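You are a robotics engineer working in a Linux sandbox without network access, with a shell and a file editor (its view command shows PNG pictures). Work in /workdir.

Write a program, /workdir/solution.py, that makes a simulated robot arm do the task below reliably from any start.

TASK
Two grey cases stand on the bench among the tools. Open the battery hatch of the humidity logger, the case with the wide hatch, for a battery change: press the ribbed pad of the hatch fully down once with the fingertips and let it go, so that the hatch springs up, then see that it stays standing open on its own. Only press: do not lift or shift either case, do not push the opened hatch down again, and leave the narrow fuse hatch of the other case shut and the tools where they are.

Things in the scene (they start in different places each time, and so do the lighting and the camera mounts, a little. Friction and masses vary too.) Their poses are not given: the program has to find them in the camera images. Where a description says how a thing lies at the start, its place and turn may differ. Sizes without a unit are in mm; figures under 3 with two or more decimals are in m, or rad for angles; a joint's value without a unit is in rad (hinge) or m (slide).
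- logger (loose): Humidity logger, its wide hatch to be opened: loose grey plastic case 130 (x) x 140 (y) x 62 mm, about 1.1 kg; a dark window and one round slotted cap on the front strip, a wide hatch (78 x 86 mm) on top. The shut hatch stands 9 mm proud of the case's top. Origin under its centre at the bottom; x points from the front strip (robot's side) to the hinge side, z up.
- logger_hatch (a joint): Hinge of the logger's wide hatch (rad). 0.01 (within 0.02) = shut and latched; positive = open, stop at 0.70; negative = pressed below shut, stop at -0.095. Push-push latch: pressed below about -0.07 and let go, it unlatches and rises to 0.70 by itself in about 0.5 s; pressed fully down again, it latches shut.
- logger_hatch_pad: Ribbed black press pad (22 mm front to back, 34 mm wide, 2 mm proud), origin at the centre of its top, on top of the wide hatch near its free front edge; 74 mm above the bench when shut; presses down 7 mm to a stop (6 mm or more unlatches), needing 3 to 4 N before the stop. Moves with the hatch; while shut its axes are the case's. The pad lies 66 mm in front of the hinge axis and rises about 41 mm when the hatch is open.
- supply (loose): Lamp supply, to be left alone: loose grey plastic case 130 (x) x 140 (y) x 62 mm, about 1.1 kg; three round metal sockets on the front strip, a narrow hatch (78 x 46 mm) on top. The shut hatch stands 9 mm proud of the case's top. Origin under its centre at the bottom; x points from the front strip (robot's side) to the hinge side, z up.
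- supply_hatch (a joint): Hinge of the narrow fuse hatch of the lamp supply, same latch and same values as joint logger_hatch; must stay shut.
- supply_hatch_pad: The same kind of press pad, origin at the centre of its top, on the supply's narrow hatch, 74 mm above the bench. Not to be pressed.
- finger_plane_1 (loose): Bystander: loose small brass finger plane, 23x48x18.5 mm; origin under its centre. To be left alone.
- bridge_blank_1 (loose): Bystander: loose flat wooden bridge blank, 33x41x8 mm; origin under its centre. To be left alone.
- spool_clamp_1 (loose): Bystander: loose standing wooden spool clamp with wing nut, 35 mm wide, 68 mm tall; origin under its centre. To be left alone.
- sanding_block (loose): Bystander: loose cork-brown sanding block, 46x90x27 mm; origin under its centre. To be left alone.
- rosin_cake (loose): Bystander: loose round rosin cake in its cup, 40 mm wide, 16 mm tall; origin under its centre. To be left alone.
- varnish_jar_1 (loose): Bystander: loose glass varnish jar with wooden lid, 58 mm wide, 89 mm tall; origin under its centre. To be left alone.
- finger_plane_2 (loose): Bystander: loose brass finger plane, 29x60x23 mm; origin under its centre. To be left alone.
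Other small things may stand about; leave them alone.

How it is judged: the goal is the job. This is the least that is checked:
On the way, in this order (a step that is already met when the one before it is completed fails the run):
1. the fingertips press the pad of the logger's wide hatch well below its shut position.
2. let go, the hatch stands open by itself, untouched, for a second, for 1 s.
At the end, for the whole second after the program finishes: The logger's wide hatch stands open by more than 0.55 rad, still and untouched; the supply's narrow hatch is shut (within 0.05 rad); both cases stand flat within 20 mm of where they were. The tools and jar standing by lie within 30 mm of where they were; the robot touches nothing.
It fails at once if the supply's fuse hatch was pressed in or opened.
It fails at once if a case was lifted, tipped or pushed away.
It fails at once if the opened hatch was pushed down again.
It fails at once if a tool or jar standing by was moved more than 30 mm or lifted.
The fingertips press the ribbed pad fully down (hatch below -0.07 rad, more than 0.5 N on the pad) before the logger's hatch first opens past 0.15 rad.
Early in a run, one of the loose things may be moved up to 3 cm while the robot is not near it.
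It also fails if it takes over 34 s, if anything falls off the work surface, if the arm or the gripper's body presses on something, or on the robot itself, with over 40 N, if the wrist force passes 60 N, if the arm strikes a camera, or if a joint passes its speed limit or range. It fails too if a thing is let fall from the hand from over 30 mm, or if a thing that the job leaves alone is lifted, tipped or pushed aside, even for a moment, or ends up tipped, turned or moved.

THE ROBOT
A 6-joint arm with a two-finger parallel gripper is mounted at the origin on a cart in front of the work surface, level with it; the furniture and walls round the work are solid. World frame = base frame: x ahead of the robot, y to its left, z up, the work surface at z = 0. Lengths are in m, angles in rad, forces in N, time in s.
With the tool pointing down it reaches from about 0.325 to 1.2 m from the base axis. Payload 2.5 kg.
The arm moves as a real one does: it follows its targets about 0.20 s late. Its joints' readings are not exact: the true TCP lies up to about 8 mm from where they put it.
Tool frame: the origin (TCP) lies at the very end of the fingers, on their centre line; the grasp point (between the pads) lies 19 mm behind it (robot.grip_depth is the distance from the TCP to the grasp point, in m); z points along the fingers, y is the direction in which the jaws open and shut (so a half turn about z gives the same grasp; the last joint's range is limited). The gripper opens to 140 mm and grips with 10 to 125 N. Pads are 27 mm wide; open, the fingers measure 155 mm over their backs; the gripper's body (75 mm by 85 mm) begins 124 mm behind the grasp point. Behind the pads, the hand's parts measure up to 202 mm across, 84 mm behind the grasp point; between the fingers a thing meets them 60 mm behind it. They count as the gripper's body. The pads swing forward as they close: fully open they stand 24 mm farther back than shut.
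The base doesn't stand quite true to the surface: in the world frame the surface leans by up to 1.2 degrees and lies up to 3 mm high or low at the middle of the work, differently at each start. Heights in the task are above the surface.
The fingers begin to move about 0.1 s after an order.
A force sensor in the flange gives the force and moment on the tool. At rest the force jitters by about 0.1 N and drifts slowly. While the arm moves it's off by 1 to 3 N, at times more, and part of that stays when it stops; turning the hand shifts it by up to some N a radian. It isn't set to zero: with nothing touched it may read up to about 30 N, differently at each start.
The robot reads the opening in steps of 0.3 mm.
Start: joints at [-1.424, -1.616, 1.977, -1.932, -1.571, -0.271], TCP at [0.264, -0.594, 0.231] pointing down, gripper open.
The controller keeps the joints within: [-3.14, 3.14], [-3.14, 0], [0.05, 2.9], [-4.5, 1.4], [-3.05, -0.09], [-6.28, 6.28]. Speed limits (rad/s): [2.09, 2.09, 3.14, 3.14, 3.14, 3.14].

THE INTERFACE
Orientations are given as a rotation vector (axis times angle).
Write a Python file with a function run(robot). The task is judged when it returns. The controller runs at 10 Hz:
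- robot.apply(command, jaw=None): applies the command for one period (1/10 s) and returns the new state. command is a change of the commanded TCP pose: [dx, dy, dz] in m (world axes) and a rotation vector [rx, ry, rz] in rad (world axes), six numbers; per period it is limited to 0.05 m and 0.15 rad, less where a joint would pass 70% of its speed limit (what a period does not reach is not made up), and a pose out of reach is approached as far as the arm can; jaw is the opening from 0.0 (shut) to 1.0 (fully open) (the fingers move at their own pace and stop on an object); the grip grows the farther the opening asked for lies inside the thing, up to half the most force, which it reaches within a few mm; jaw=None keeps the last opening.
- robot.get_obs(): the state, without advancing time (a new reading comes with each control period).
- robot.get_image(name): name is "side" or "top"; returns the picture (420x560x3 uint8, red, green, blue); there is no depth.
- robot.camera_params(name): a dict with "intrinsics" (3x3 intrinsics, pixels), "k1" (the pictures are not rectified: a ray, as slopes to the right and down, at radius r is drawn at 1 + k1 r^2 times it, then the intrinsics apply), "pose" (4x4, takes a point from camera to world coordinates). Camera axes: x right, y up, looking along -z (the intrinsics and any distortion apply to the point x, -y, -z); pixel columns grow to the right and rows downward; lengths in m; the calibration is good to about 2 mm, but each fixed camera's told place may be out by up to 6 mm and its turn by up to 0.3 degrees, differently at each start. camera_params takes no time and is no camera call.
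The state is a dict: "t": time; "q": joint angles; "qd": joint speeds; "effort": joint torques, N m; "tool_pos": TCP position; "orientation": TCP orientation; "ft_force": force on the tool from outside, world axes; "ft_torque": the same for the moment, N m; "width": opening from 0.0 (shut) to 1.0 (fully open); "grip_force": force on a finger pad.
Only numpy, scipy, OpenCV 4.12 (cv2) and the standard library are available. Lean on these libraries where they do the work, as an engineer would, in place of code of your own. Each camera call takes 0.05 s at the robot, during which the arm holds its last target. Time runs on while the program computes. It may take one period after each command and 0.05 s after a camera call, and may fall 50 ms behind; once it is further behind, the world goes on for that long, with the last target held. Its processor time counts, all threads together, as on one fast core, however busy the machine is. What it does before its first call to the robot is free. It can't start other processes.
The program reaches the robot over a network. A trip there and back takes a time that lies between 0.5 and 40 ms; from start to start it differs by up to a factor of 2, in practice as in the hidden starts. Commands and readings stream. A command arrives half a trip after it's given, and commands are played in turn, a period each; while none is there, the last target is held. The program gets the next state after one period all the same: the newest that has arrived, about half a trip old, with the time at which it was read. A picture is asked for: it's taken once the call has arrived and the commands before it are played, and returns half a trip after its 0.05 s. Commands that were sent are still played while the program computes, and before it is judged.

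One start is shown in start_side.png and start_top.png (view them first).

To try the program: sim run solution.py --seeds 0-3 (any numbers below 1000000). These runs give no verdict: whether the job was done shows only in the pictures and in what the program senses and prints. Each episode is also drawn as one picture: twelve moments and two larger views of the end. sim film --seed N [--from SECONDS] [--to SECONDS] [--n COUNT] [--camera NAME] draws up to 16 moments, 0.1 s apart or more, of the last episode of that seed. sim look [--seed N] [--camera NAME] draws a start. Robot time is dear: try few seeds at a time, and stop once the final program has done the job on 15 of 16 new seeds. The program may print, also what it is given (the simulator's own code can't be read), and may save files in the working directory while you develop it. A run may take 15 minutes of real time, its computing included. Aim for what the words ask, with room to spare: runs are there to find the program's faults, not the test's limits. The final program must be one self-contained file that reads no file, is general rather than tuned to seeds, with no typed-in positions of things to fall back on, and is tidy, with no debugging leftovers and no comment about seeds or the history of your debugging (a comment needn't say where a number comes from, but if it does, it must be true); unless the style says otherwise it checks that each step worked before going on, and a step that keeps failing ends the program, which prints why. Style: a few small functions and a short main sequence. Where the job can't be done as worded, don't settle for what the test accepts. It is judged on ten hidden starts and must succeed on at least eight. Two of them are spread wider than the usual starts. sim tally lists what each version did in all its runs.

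View /workdir/start_side.png

View /workdir/start_top.png

```bash
cd /workdir; ls -la; sim --help; sim run --help; sim look --help; python3 -c "import cv2,scipy,numpy;print(cv2.__version__)"; nproc
```

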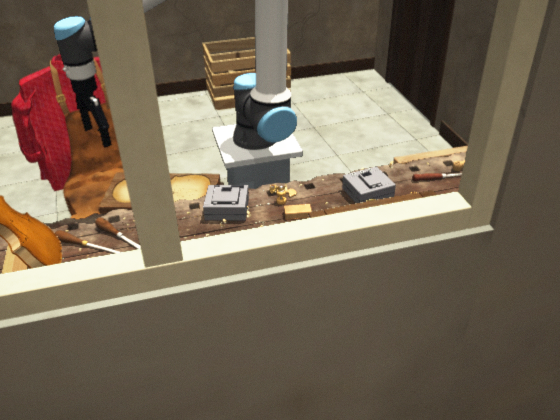

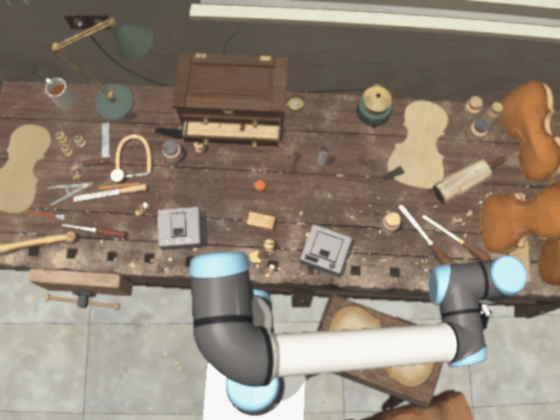

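```text
total 652
drwxr-xr-x  3 agent agent   4096 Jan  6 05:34 .
drwxr-xr-x 23 root  root    4096 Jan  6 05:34 ..
drwxr-xr-x  2 agent agent   4096 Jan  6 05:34 pics
-rw-r--r--  1 agent agent 363045 Jan  1  1970 start_side.png
-rw-r--r--  1 agent agent 288467 Jan  1  1970 start_top.png
usage: sim [-h] {run,look,film,tally} ...

positional arguments:
  {run,look,film,tally}

options:
  -h, --help            show this help message and exit
usage: sim run [-h] [--seeds SEEDS] [--film] program

positional arguments:
  program

options:
  -h, --help     show this help message and exit
  --seeds SEEDS
  --film
usage: sim look [-h] [--seed SEED] [--camera CAMERA]

options:
  -h, --help       show this help message and exit
  --seed SEED
  --camera CAMERA
4.12.0
4
```

```bash
cd /workdir; mkdir -p data; cat > grab.py <<'E'
import numpy as np, pickle, time, os
def run(robot):
    d={'obs':robot.get_obs()}
    for n in('top','side'):
        d[n]=[robot.get_image(n) for _ in range(4)]; d[n+'_p']=robot.camera_params(n)
    k=len(os.listdir('data'))
    pickle.dump(d,open('data/%d_%d.pkl'%(time.time()*1000,k),'wb'))
    np.set_printoptions(precision=4,suppress=True)
    print(d['obs'],d['top_p'],d['side_p'],robot.grip_depth)
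E
time sim run grab.py --seeds 0-1; ls data pics; time sim look --seed 2; ls pics
```

```text
seed 0: ran (1.71 s)
  peaks (forces smoothed over 0.04 s; joint_speed as a share of its limit): {'wrist_N': 0.02, 'joint_speed': 0.0}
  printed:
    {'t': 0.0, 'q': array([-1.424 , -1.6163,  1.9774, -1.9319, -1.5708, -0.271 ]), 'qd': array([ 0.0016, -0.0011, -0.0044, -0.0011, -0.0046,  0.0004]), 'effort': array([ -0.3953, -39.2473, -44.7491,  -4.2916,  -0.0085,   0.0081]), 'tool_pos': array([ 0.2637, -0.5941,  0.2312]), 'orientation': array([ 2.6338, -1.7125, -0.    ]), 'ft_force': array([  3.7104,   6.3448, -10.5774]), 'ft_torque': array([ 0.1995, -0.0269,  0.0546]), 'grip_force': 0.0, 'width': 0.9994285714285712} {'intrinsics': array([[565.3629,   0.    , 278.8951],
           [  0.    , 565.3629, 211.5613],
           [  0.    ,   0.    ,   1.    ]]), 'k1': -0.12609837629291784, 'pose': array([[ 0.1139,  0.9472, -0.2998,  0.0035],
           [-0.9934,  0.1057, -0.0435, -0.1009],
           [-0.0095,  0.3028,  0.953 ,  1.8886],
           [ 0.    ,  0.    ,  0.    ,  1.    ]])} {'intrinsics': array([[557.2974,   0.    , 280.5982],
           [  0.    , 557.2974, 206.694 ],
           [  0.    ,   0.    ,   1.    ]]), 'k1': -0.015758078546104764, 'pose': array([[ 0.2476, -0.5675,  0.7853,  1.9947],
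           [ 0.9689,  0.1472, -0.1991, -0.4118],
           [-0.0026,  0.8101,  0.5863,  1.1615],
           [ 0.    ,  0.    ,  0.    ,  1.    ]])} 0.0188
seed 1: ran (1.71 s)
  peaks (forces smoothed over 0.04 s; joint_speed as a share of its limit): {'wrist_N': 0.03, 'joint_speed': 0.0}
  printed:
    {'t': 0.0, 'q': array([-1.424 , -1.6163,  1.9774, -1.9319, -1.5708, -0.271 ]), 'qd': array([-0.0007,  0.0007, -0.003 , -0.    ,  0.004 ,  0.0028]), 'effort': array([  0.6547, -40.0393, -44.562 ,  -4.2653,   0.0556,   0.0186]), 'tool_pos': array([ 0.2637, -0.5941,  0.2312]), 'orientation': array([ 2.6338, -1.7125, -0.    ]), 'ft_force': array([ 0.7276, -6.6095, -2.7427]), 'ft_torque': array([0.0175, 0.0068, 0.0002]), 'grip_force': 0.0, 'width': 0.9994285714285712} {'intrinsics': array([[565.3629,   0.    , 278.8951],
           [  0.    , 565.3629, 211.5613],
           [  0.    ,   0.    ,   1.    ]]), 'k1': -0.12609837629291784, 'pose': array([[ 0.0786,  0.9602, -0.2682,  0.0338],
           [-0.9969,  0.0732, -0.0302, -0.0885],
           [-0.0094,  0.2697,  0.9629,  1.8909],
           [ 0.    ,  0.    ,  0.    ,  1.    ]])} {'intrinsics': array([[557.2974,   0.    , 280.5982],
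           [  0.    , 557.2974, 206.694 ],
           [  0.    ,   0.    ,   1.    ]]), 'k1': -0.015758078546104764, 'pose': array([[ 0.2359, -0.5683,  0.7883,  2.0314],
           [ 0.9717,  0.1501, -0.1826, -0.3925],
           [-0.0145,  0.809 ,  0.5876,  1.1627],
           [ 0.    ,  0.    ,  0.    ,  1.    ]])} 0.0188
2 run
data:
1799213694148_0.pkl
1799213694148_1.pkl

pics:
picture: /workdir/pics/look_1.png
look_1.png

real	0m10.601s
user	0m0.025s
sys	0m0.004s

real	0m3.113s
user	0m0.027s
sys	0m0.009s
```

```bash
cd /workdir; sed -i '/print(/d' grab.py; sim run grab.py --seeds 2-11 | grep -c ran; cat > view.py <<'E'
import pickle,glob,cv2,numpy as np
fs=sorted(glob.glob('data/*.pkl'),key=lambda f:int(f.split('_')[1][:-4]))
D=[pickle.load(open(f,'rb')) for f in fs]
for n in('top','side'):
    t=[np.mean(d[n],0).astype(np.uint8)[:,:,::-1] for d in D]
    cv2.imwrite('m_%s.png'%n,np.vstack([np.hstack(t[i:i+3]) for i in range(0,12,3)]))
E
python3 view.py; ls data
```

View /workdir/m_top.png

View /workdir/m_side.png

```text
10
1799213694148_0.pkl
1799213694148_1.pkl
1799213715525_2.pkl
1799213715912_3.pkl
1799213718264_4.pkl
1799213718285_5.pkl
1799213728387_6.pkl
1799213730006_7.pkl
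1799213731390_8.pkl
1799213732029_9.pkl
1799213737296_10.pkl
1799213738468_11.pkl
```

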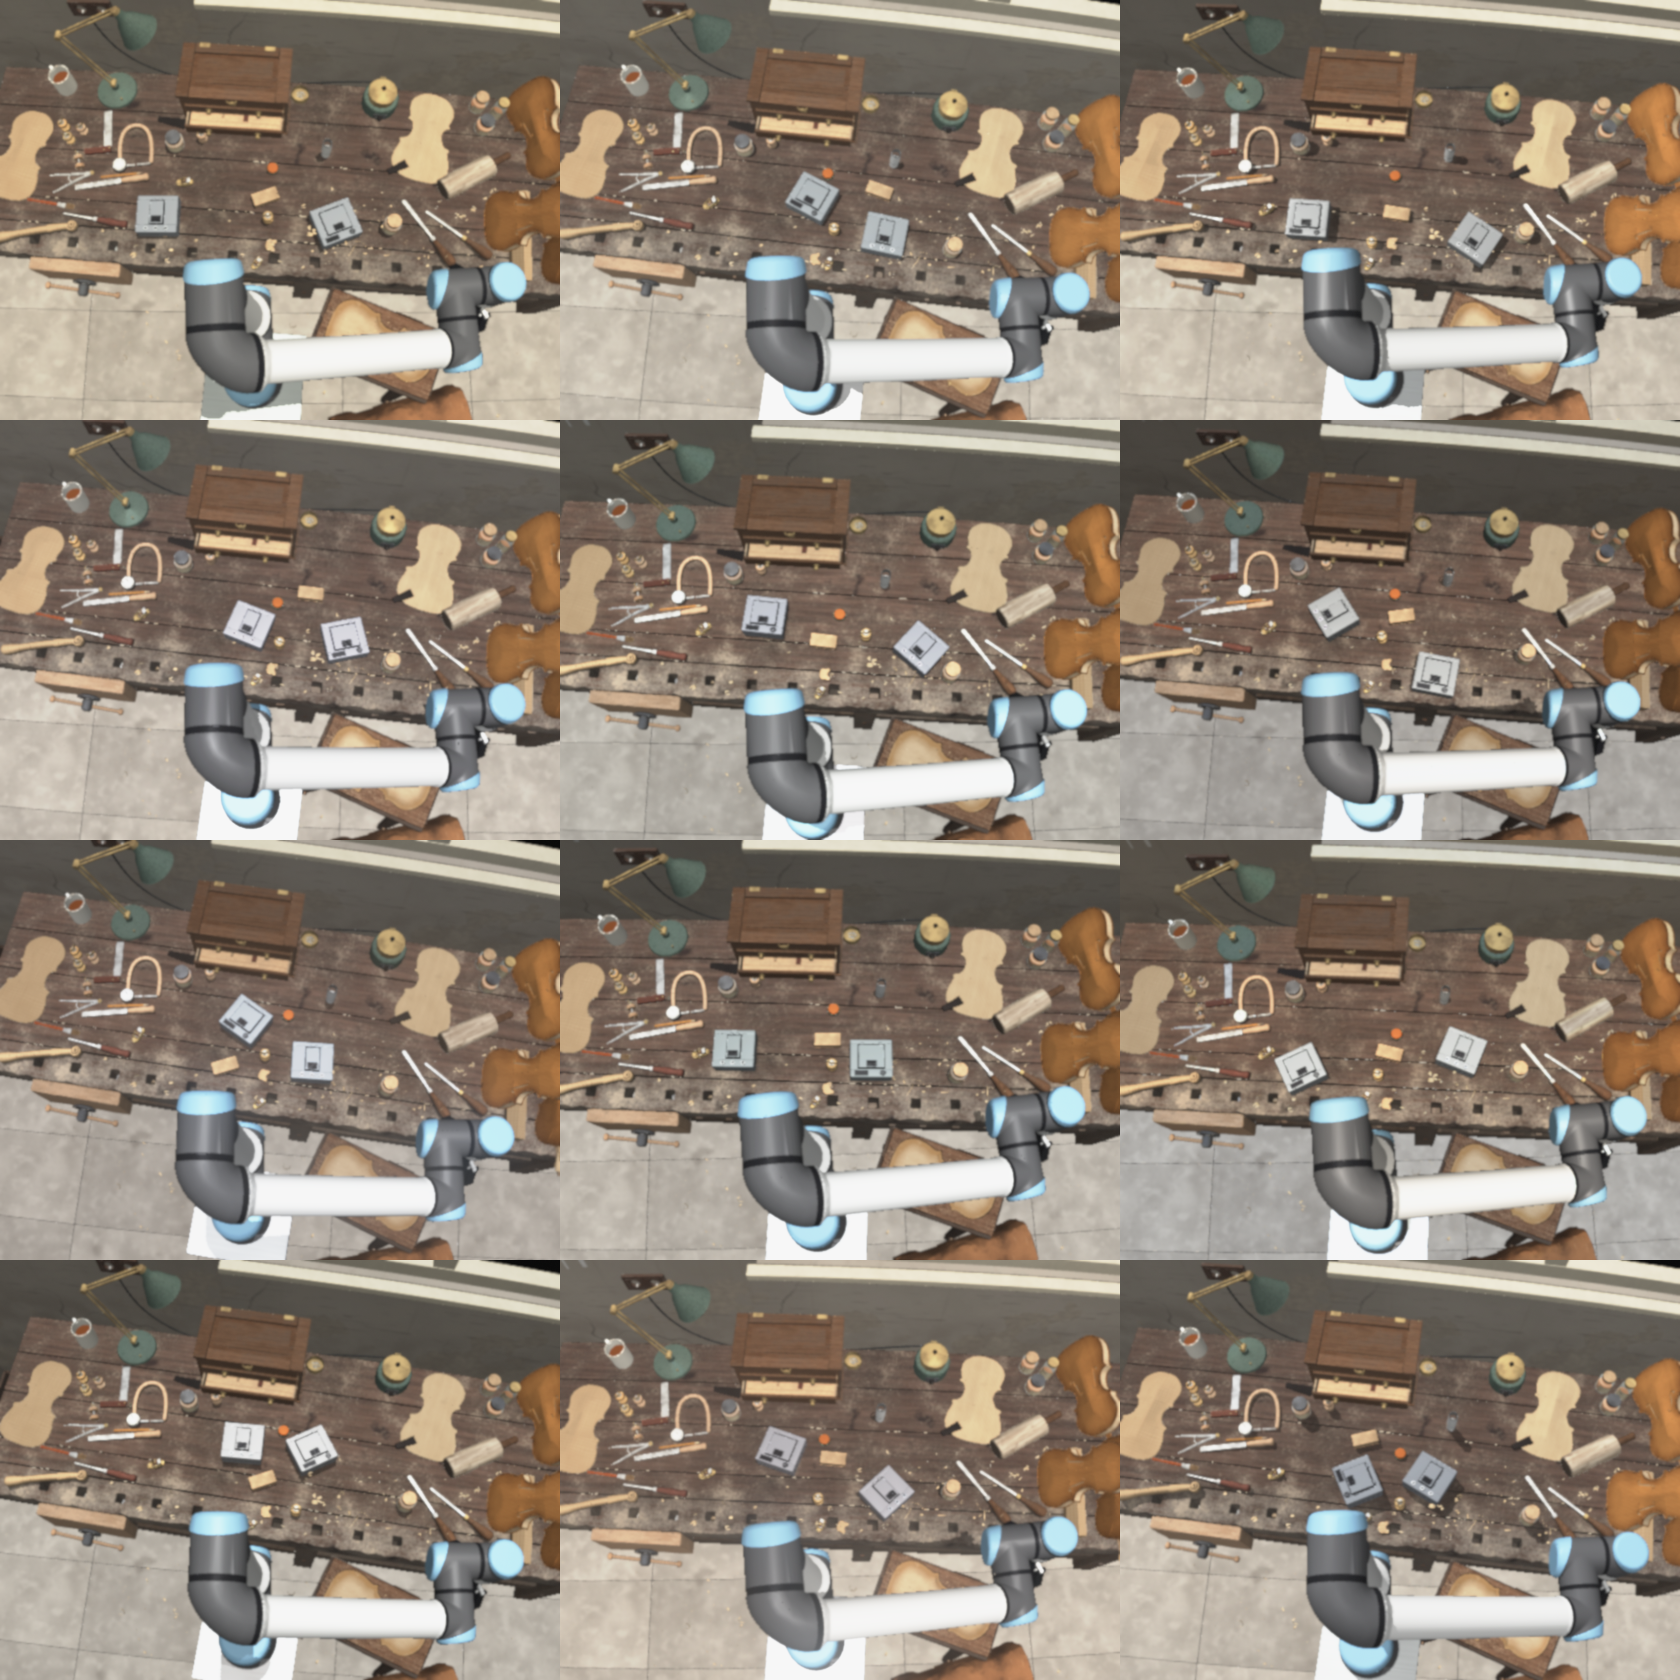

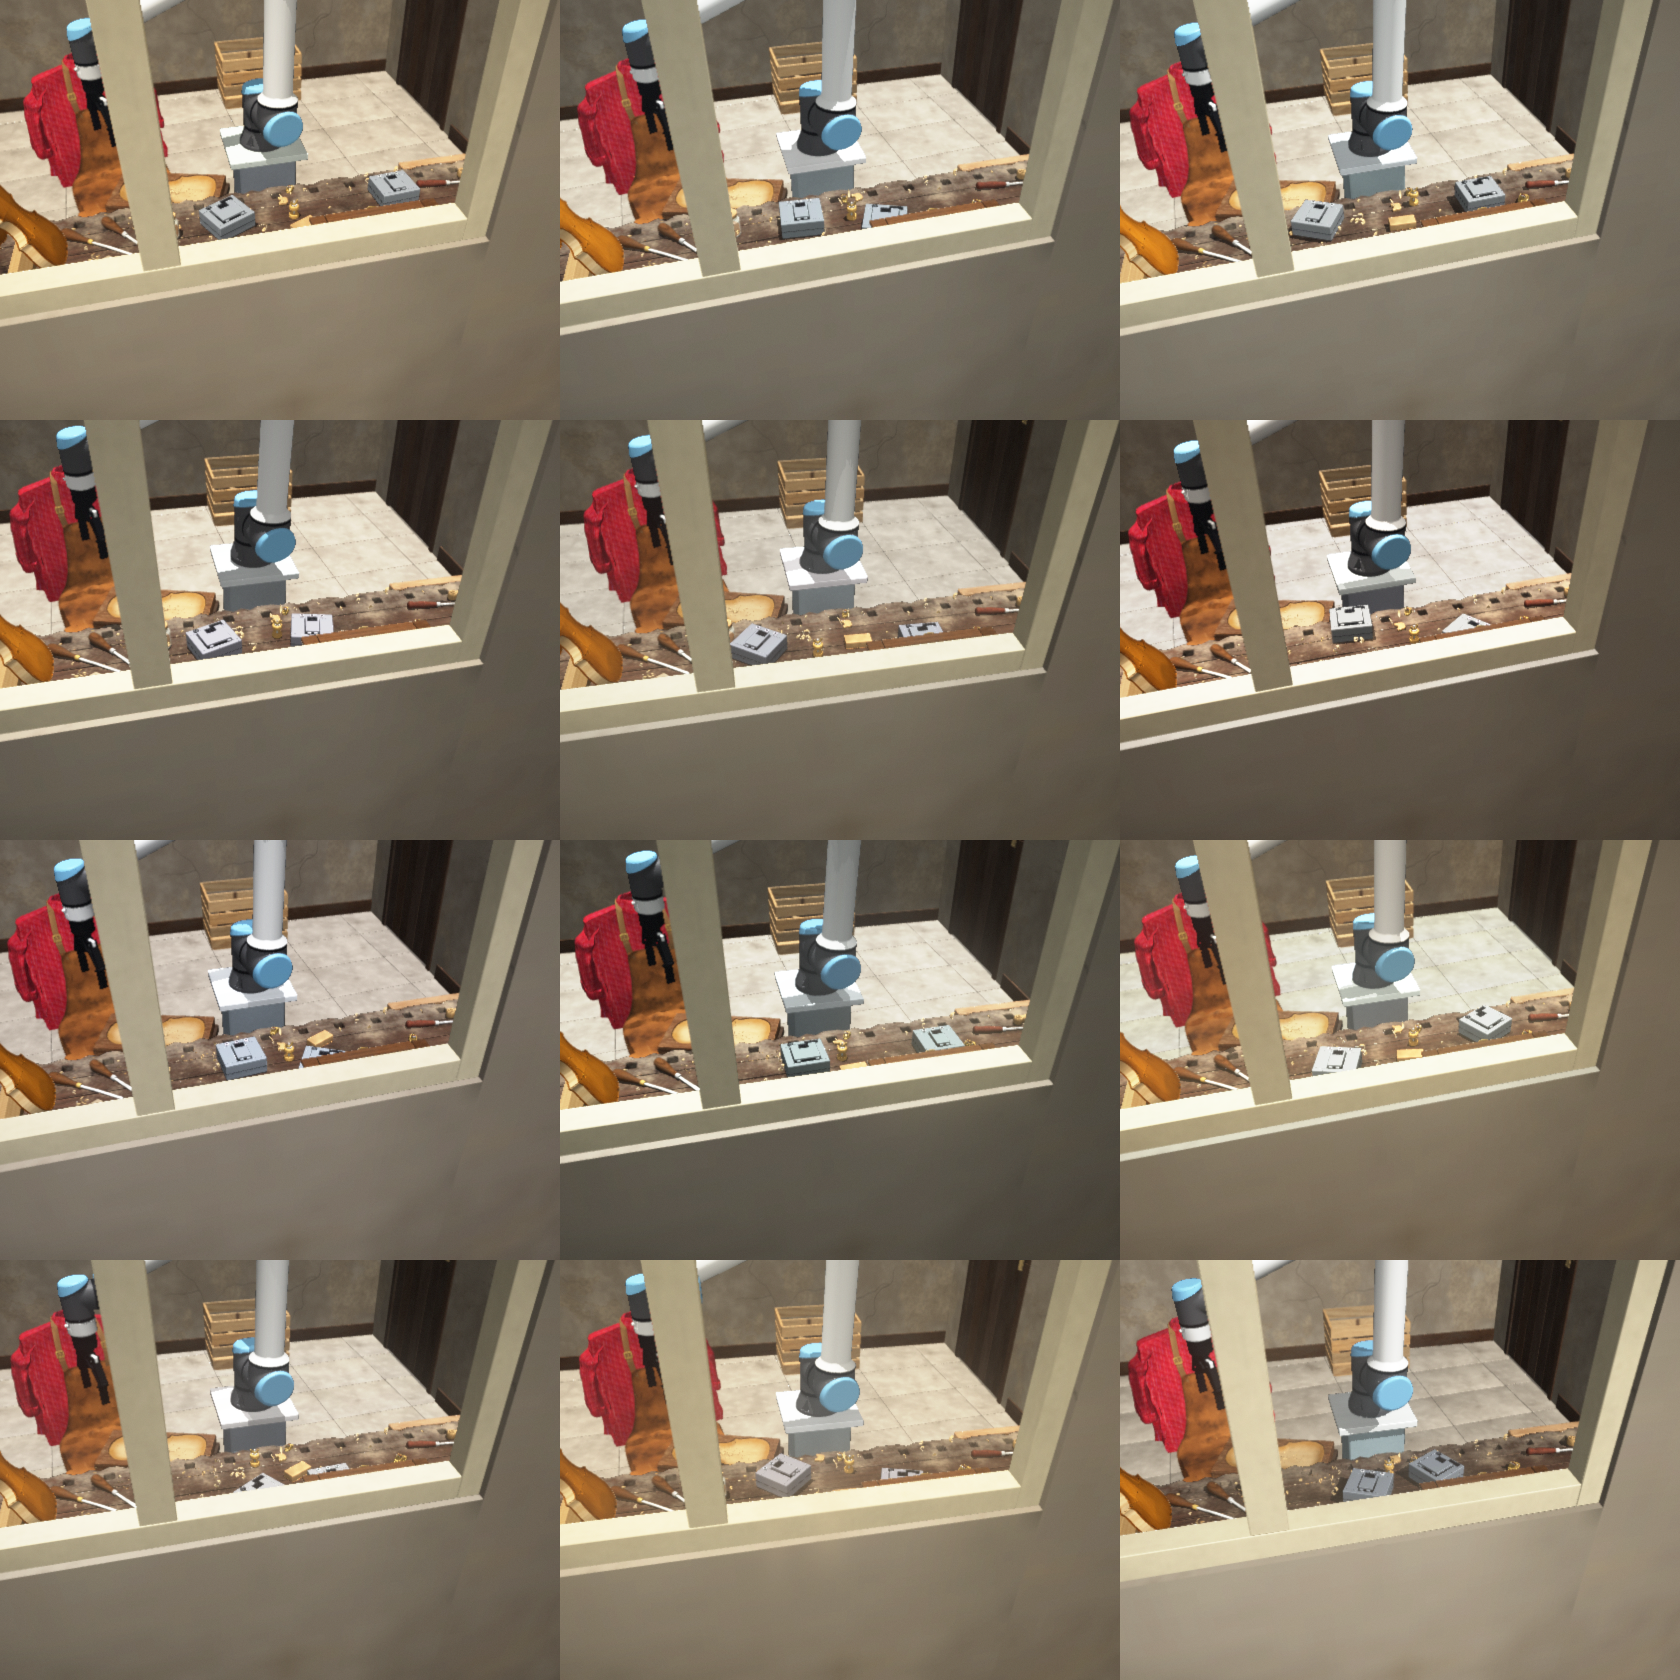

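```bash
cd /workdir; cat > common.py <<'E'
import pickle,glob,cv2,numpy as np
fs=sorted(glob.glob('data/*.pkl'),key=lambda f:int(f.split('_')[1][:-4]))
D=[pickle.load(open(f,'rb')) for f in fs]
def project(c,P):
    T=np.array(c['pose']);K=np.array(c['intrinsics'])
    p=(P-T[:3,3])@T[:3,:3]
    s=np.stack([p[...,0],-p[...,1]],-1)/-p[...,2:]
    s=s*(1+c['k1']*(s**2).sum(-1,keepdims=True))
    return s*[K[0,0],K[1,1]]+K[:2,2]
def rect(img,c,x,y,yaw,z,half=.1,res=.0007):
    g=np.arange(half,-half,-res);a,b=np.meshgrid(g,g,indexing='ij')
    P=np.stack([x+a*np.cos(yaw)-b*np.sin(yaw),y+a*np.sin(yaw)+b*np.cos(yaw),a*0+z],-1)
    return cv2.remap(img.astype(np.float32),project(c,P).astype(np.float32),None,cv2.INTER_CUBIC)
E
cat > v2.py <<'E'
from common import *
from scipy.optimize import minimize
rows=[]
for d in D:
    im=np.mean(d['top'],0)
    r=rect(im,d['top_p'],.55,0,0,.062,.5,.002)
    m=((r.min(-1)>110)&(r[...,2]>r[...,0]*.92)).astype(np.uint8)
    m=cv2.morphologyEx(m,cv2.MORPH_CLOSE,np.ones((7,7)));m=cv2.morphologyEx(m,cv2.MORPH_OPEN,np.ones((5,5)))
    for c in cv2.findContours(m,cv2.RETR_EXTERNAL,cv2.CHAIN_APPROX_SIMPLE)[0]:
        (u,v),(w,h),a=cv2.minAreaRect(c)
        if 55<w<90 and 55<h<90:
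            x,y,yaw=1.05-v*.002,.5-u*.002,-np.radians((a+45)%90-45)
            print(round(x,3),round(y,3),round(yaw,2),w,h)
            rows.append(rect(im,d['top_p'],x,y,yaw,.066))
while len(rows)%6: rows.append(rows[0]*0)
cv2.imwrite('z.png',np.vstack([np.hstack(rows[i:i+6]) for i in range(0,len(rows),6)])[...,::-1])
print(np.std(D[0]['top'],0).mean())
E
python3 v2.py
```

View /workdir/z.png

```text
0.505 0.382 0.07 65.25878143310547 72.27659606933594
0.524 -0.223 0.44 66.16677856445312 71.66992950439453
0.52 -0.179 -0.1 71.64266967773438 67.16500854492188
0.626 0.082 -0.39 72.85259246826172 67.6390380859375
0.492 -0.292 -0.52 71.28379821777344 66.50118255615234
0.516 0.286 0.03 66.95050048828125 71.63308715820312
0.562 -0.254 0.32 67.98896026611328 72.73237609863281
0.574 0.076 -0.27 73.28089141845703 68.3027114868164
0.544 -0.318 -0.69 72.16873168945312 66.90607452392578
0.625 0.22 -0.06 71.88914489746094 67.00778198242188
0.433 -0.168 -0.12 71.15631866455078 65.72319793701172
0.622 0.202 0.63 71.39200592041016 66.33028411865234
0.542 -0.155 0.08 67.8481674194336 73.4122085571289
0.657 0.095 -0.48 73.35528564453125 67.61847686767578
0.541 -0.157 0.03 66.78642272949219 72.32493591308594
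0.561 0.31 -0.0 67.0 72.0
0.501 0.295 0.5 66.8458251953125 71.82756042480469
0.587 -0.251 -0.34 71.90870666503906 66.66187286376953
0.665 0.13 0.06 67.11927032470703 72.52169799804688
0.677 -0.11 0.59 67.30908203125 72.57272338867188
0.502 -0.211 0.79 67.17514038085938 71.41778564453125
0.641 0.161 -0.31 73.06533813476562 66.76901245117188
0.529 0.112 0.51 71.25128936767578 66.40314483642578
0.57 -0.131 -0.45 71.14952850341797 66.3022689819336
0.4836645850637247
[ WARN:0@0.955] global loadsave.cpp:1063 imwrite_ Unsupported depth image for selected encoder is fallbacked to CV_8U.
```

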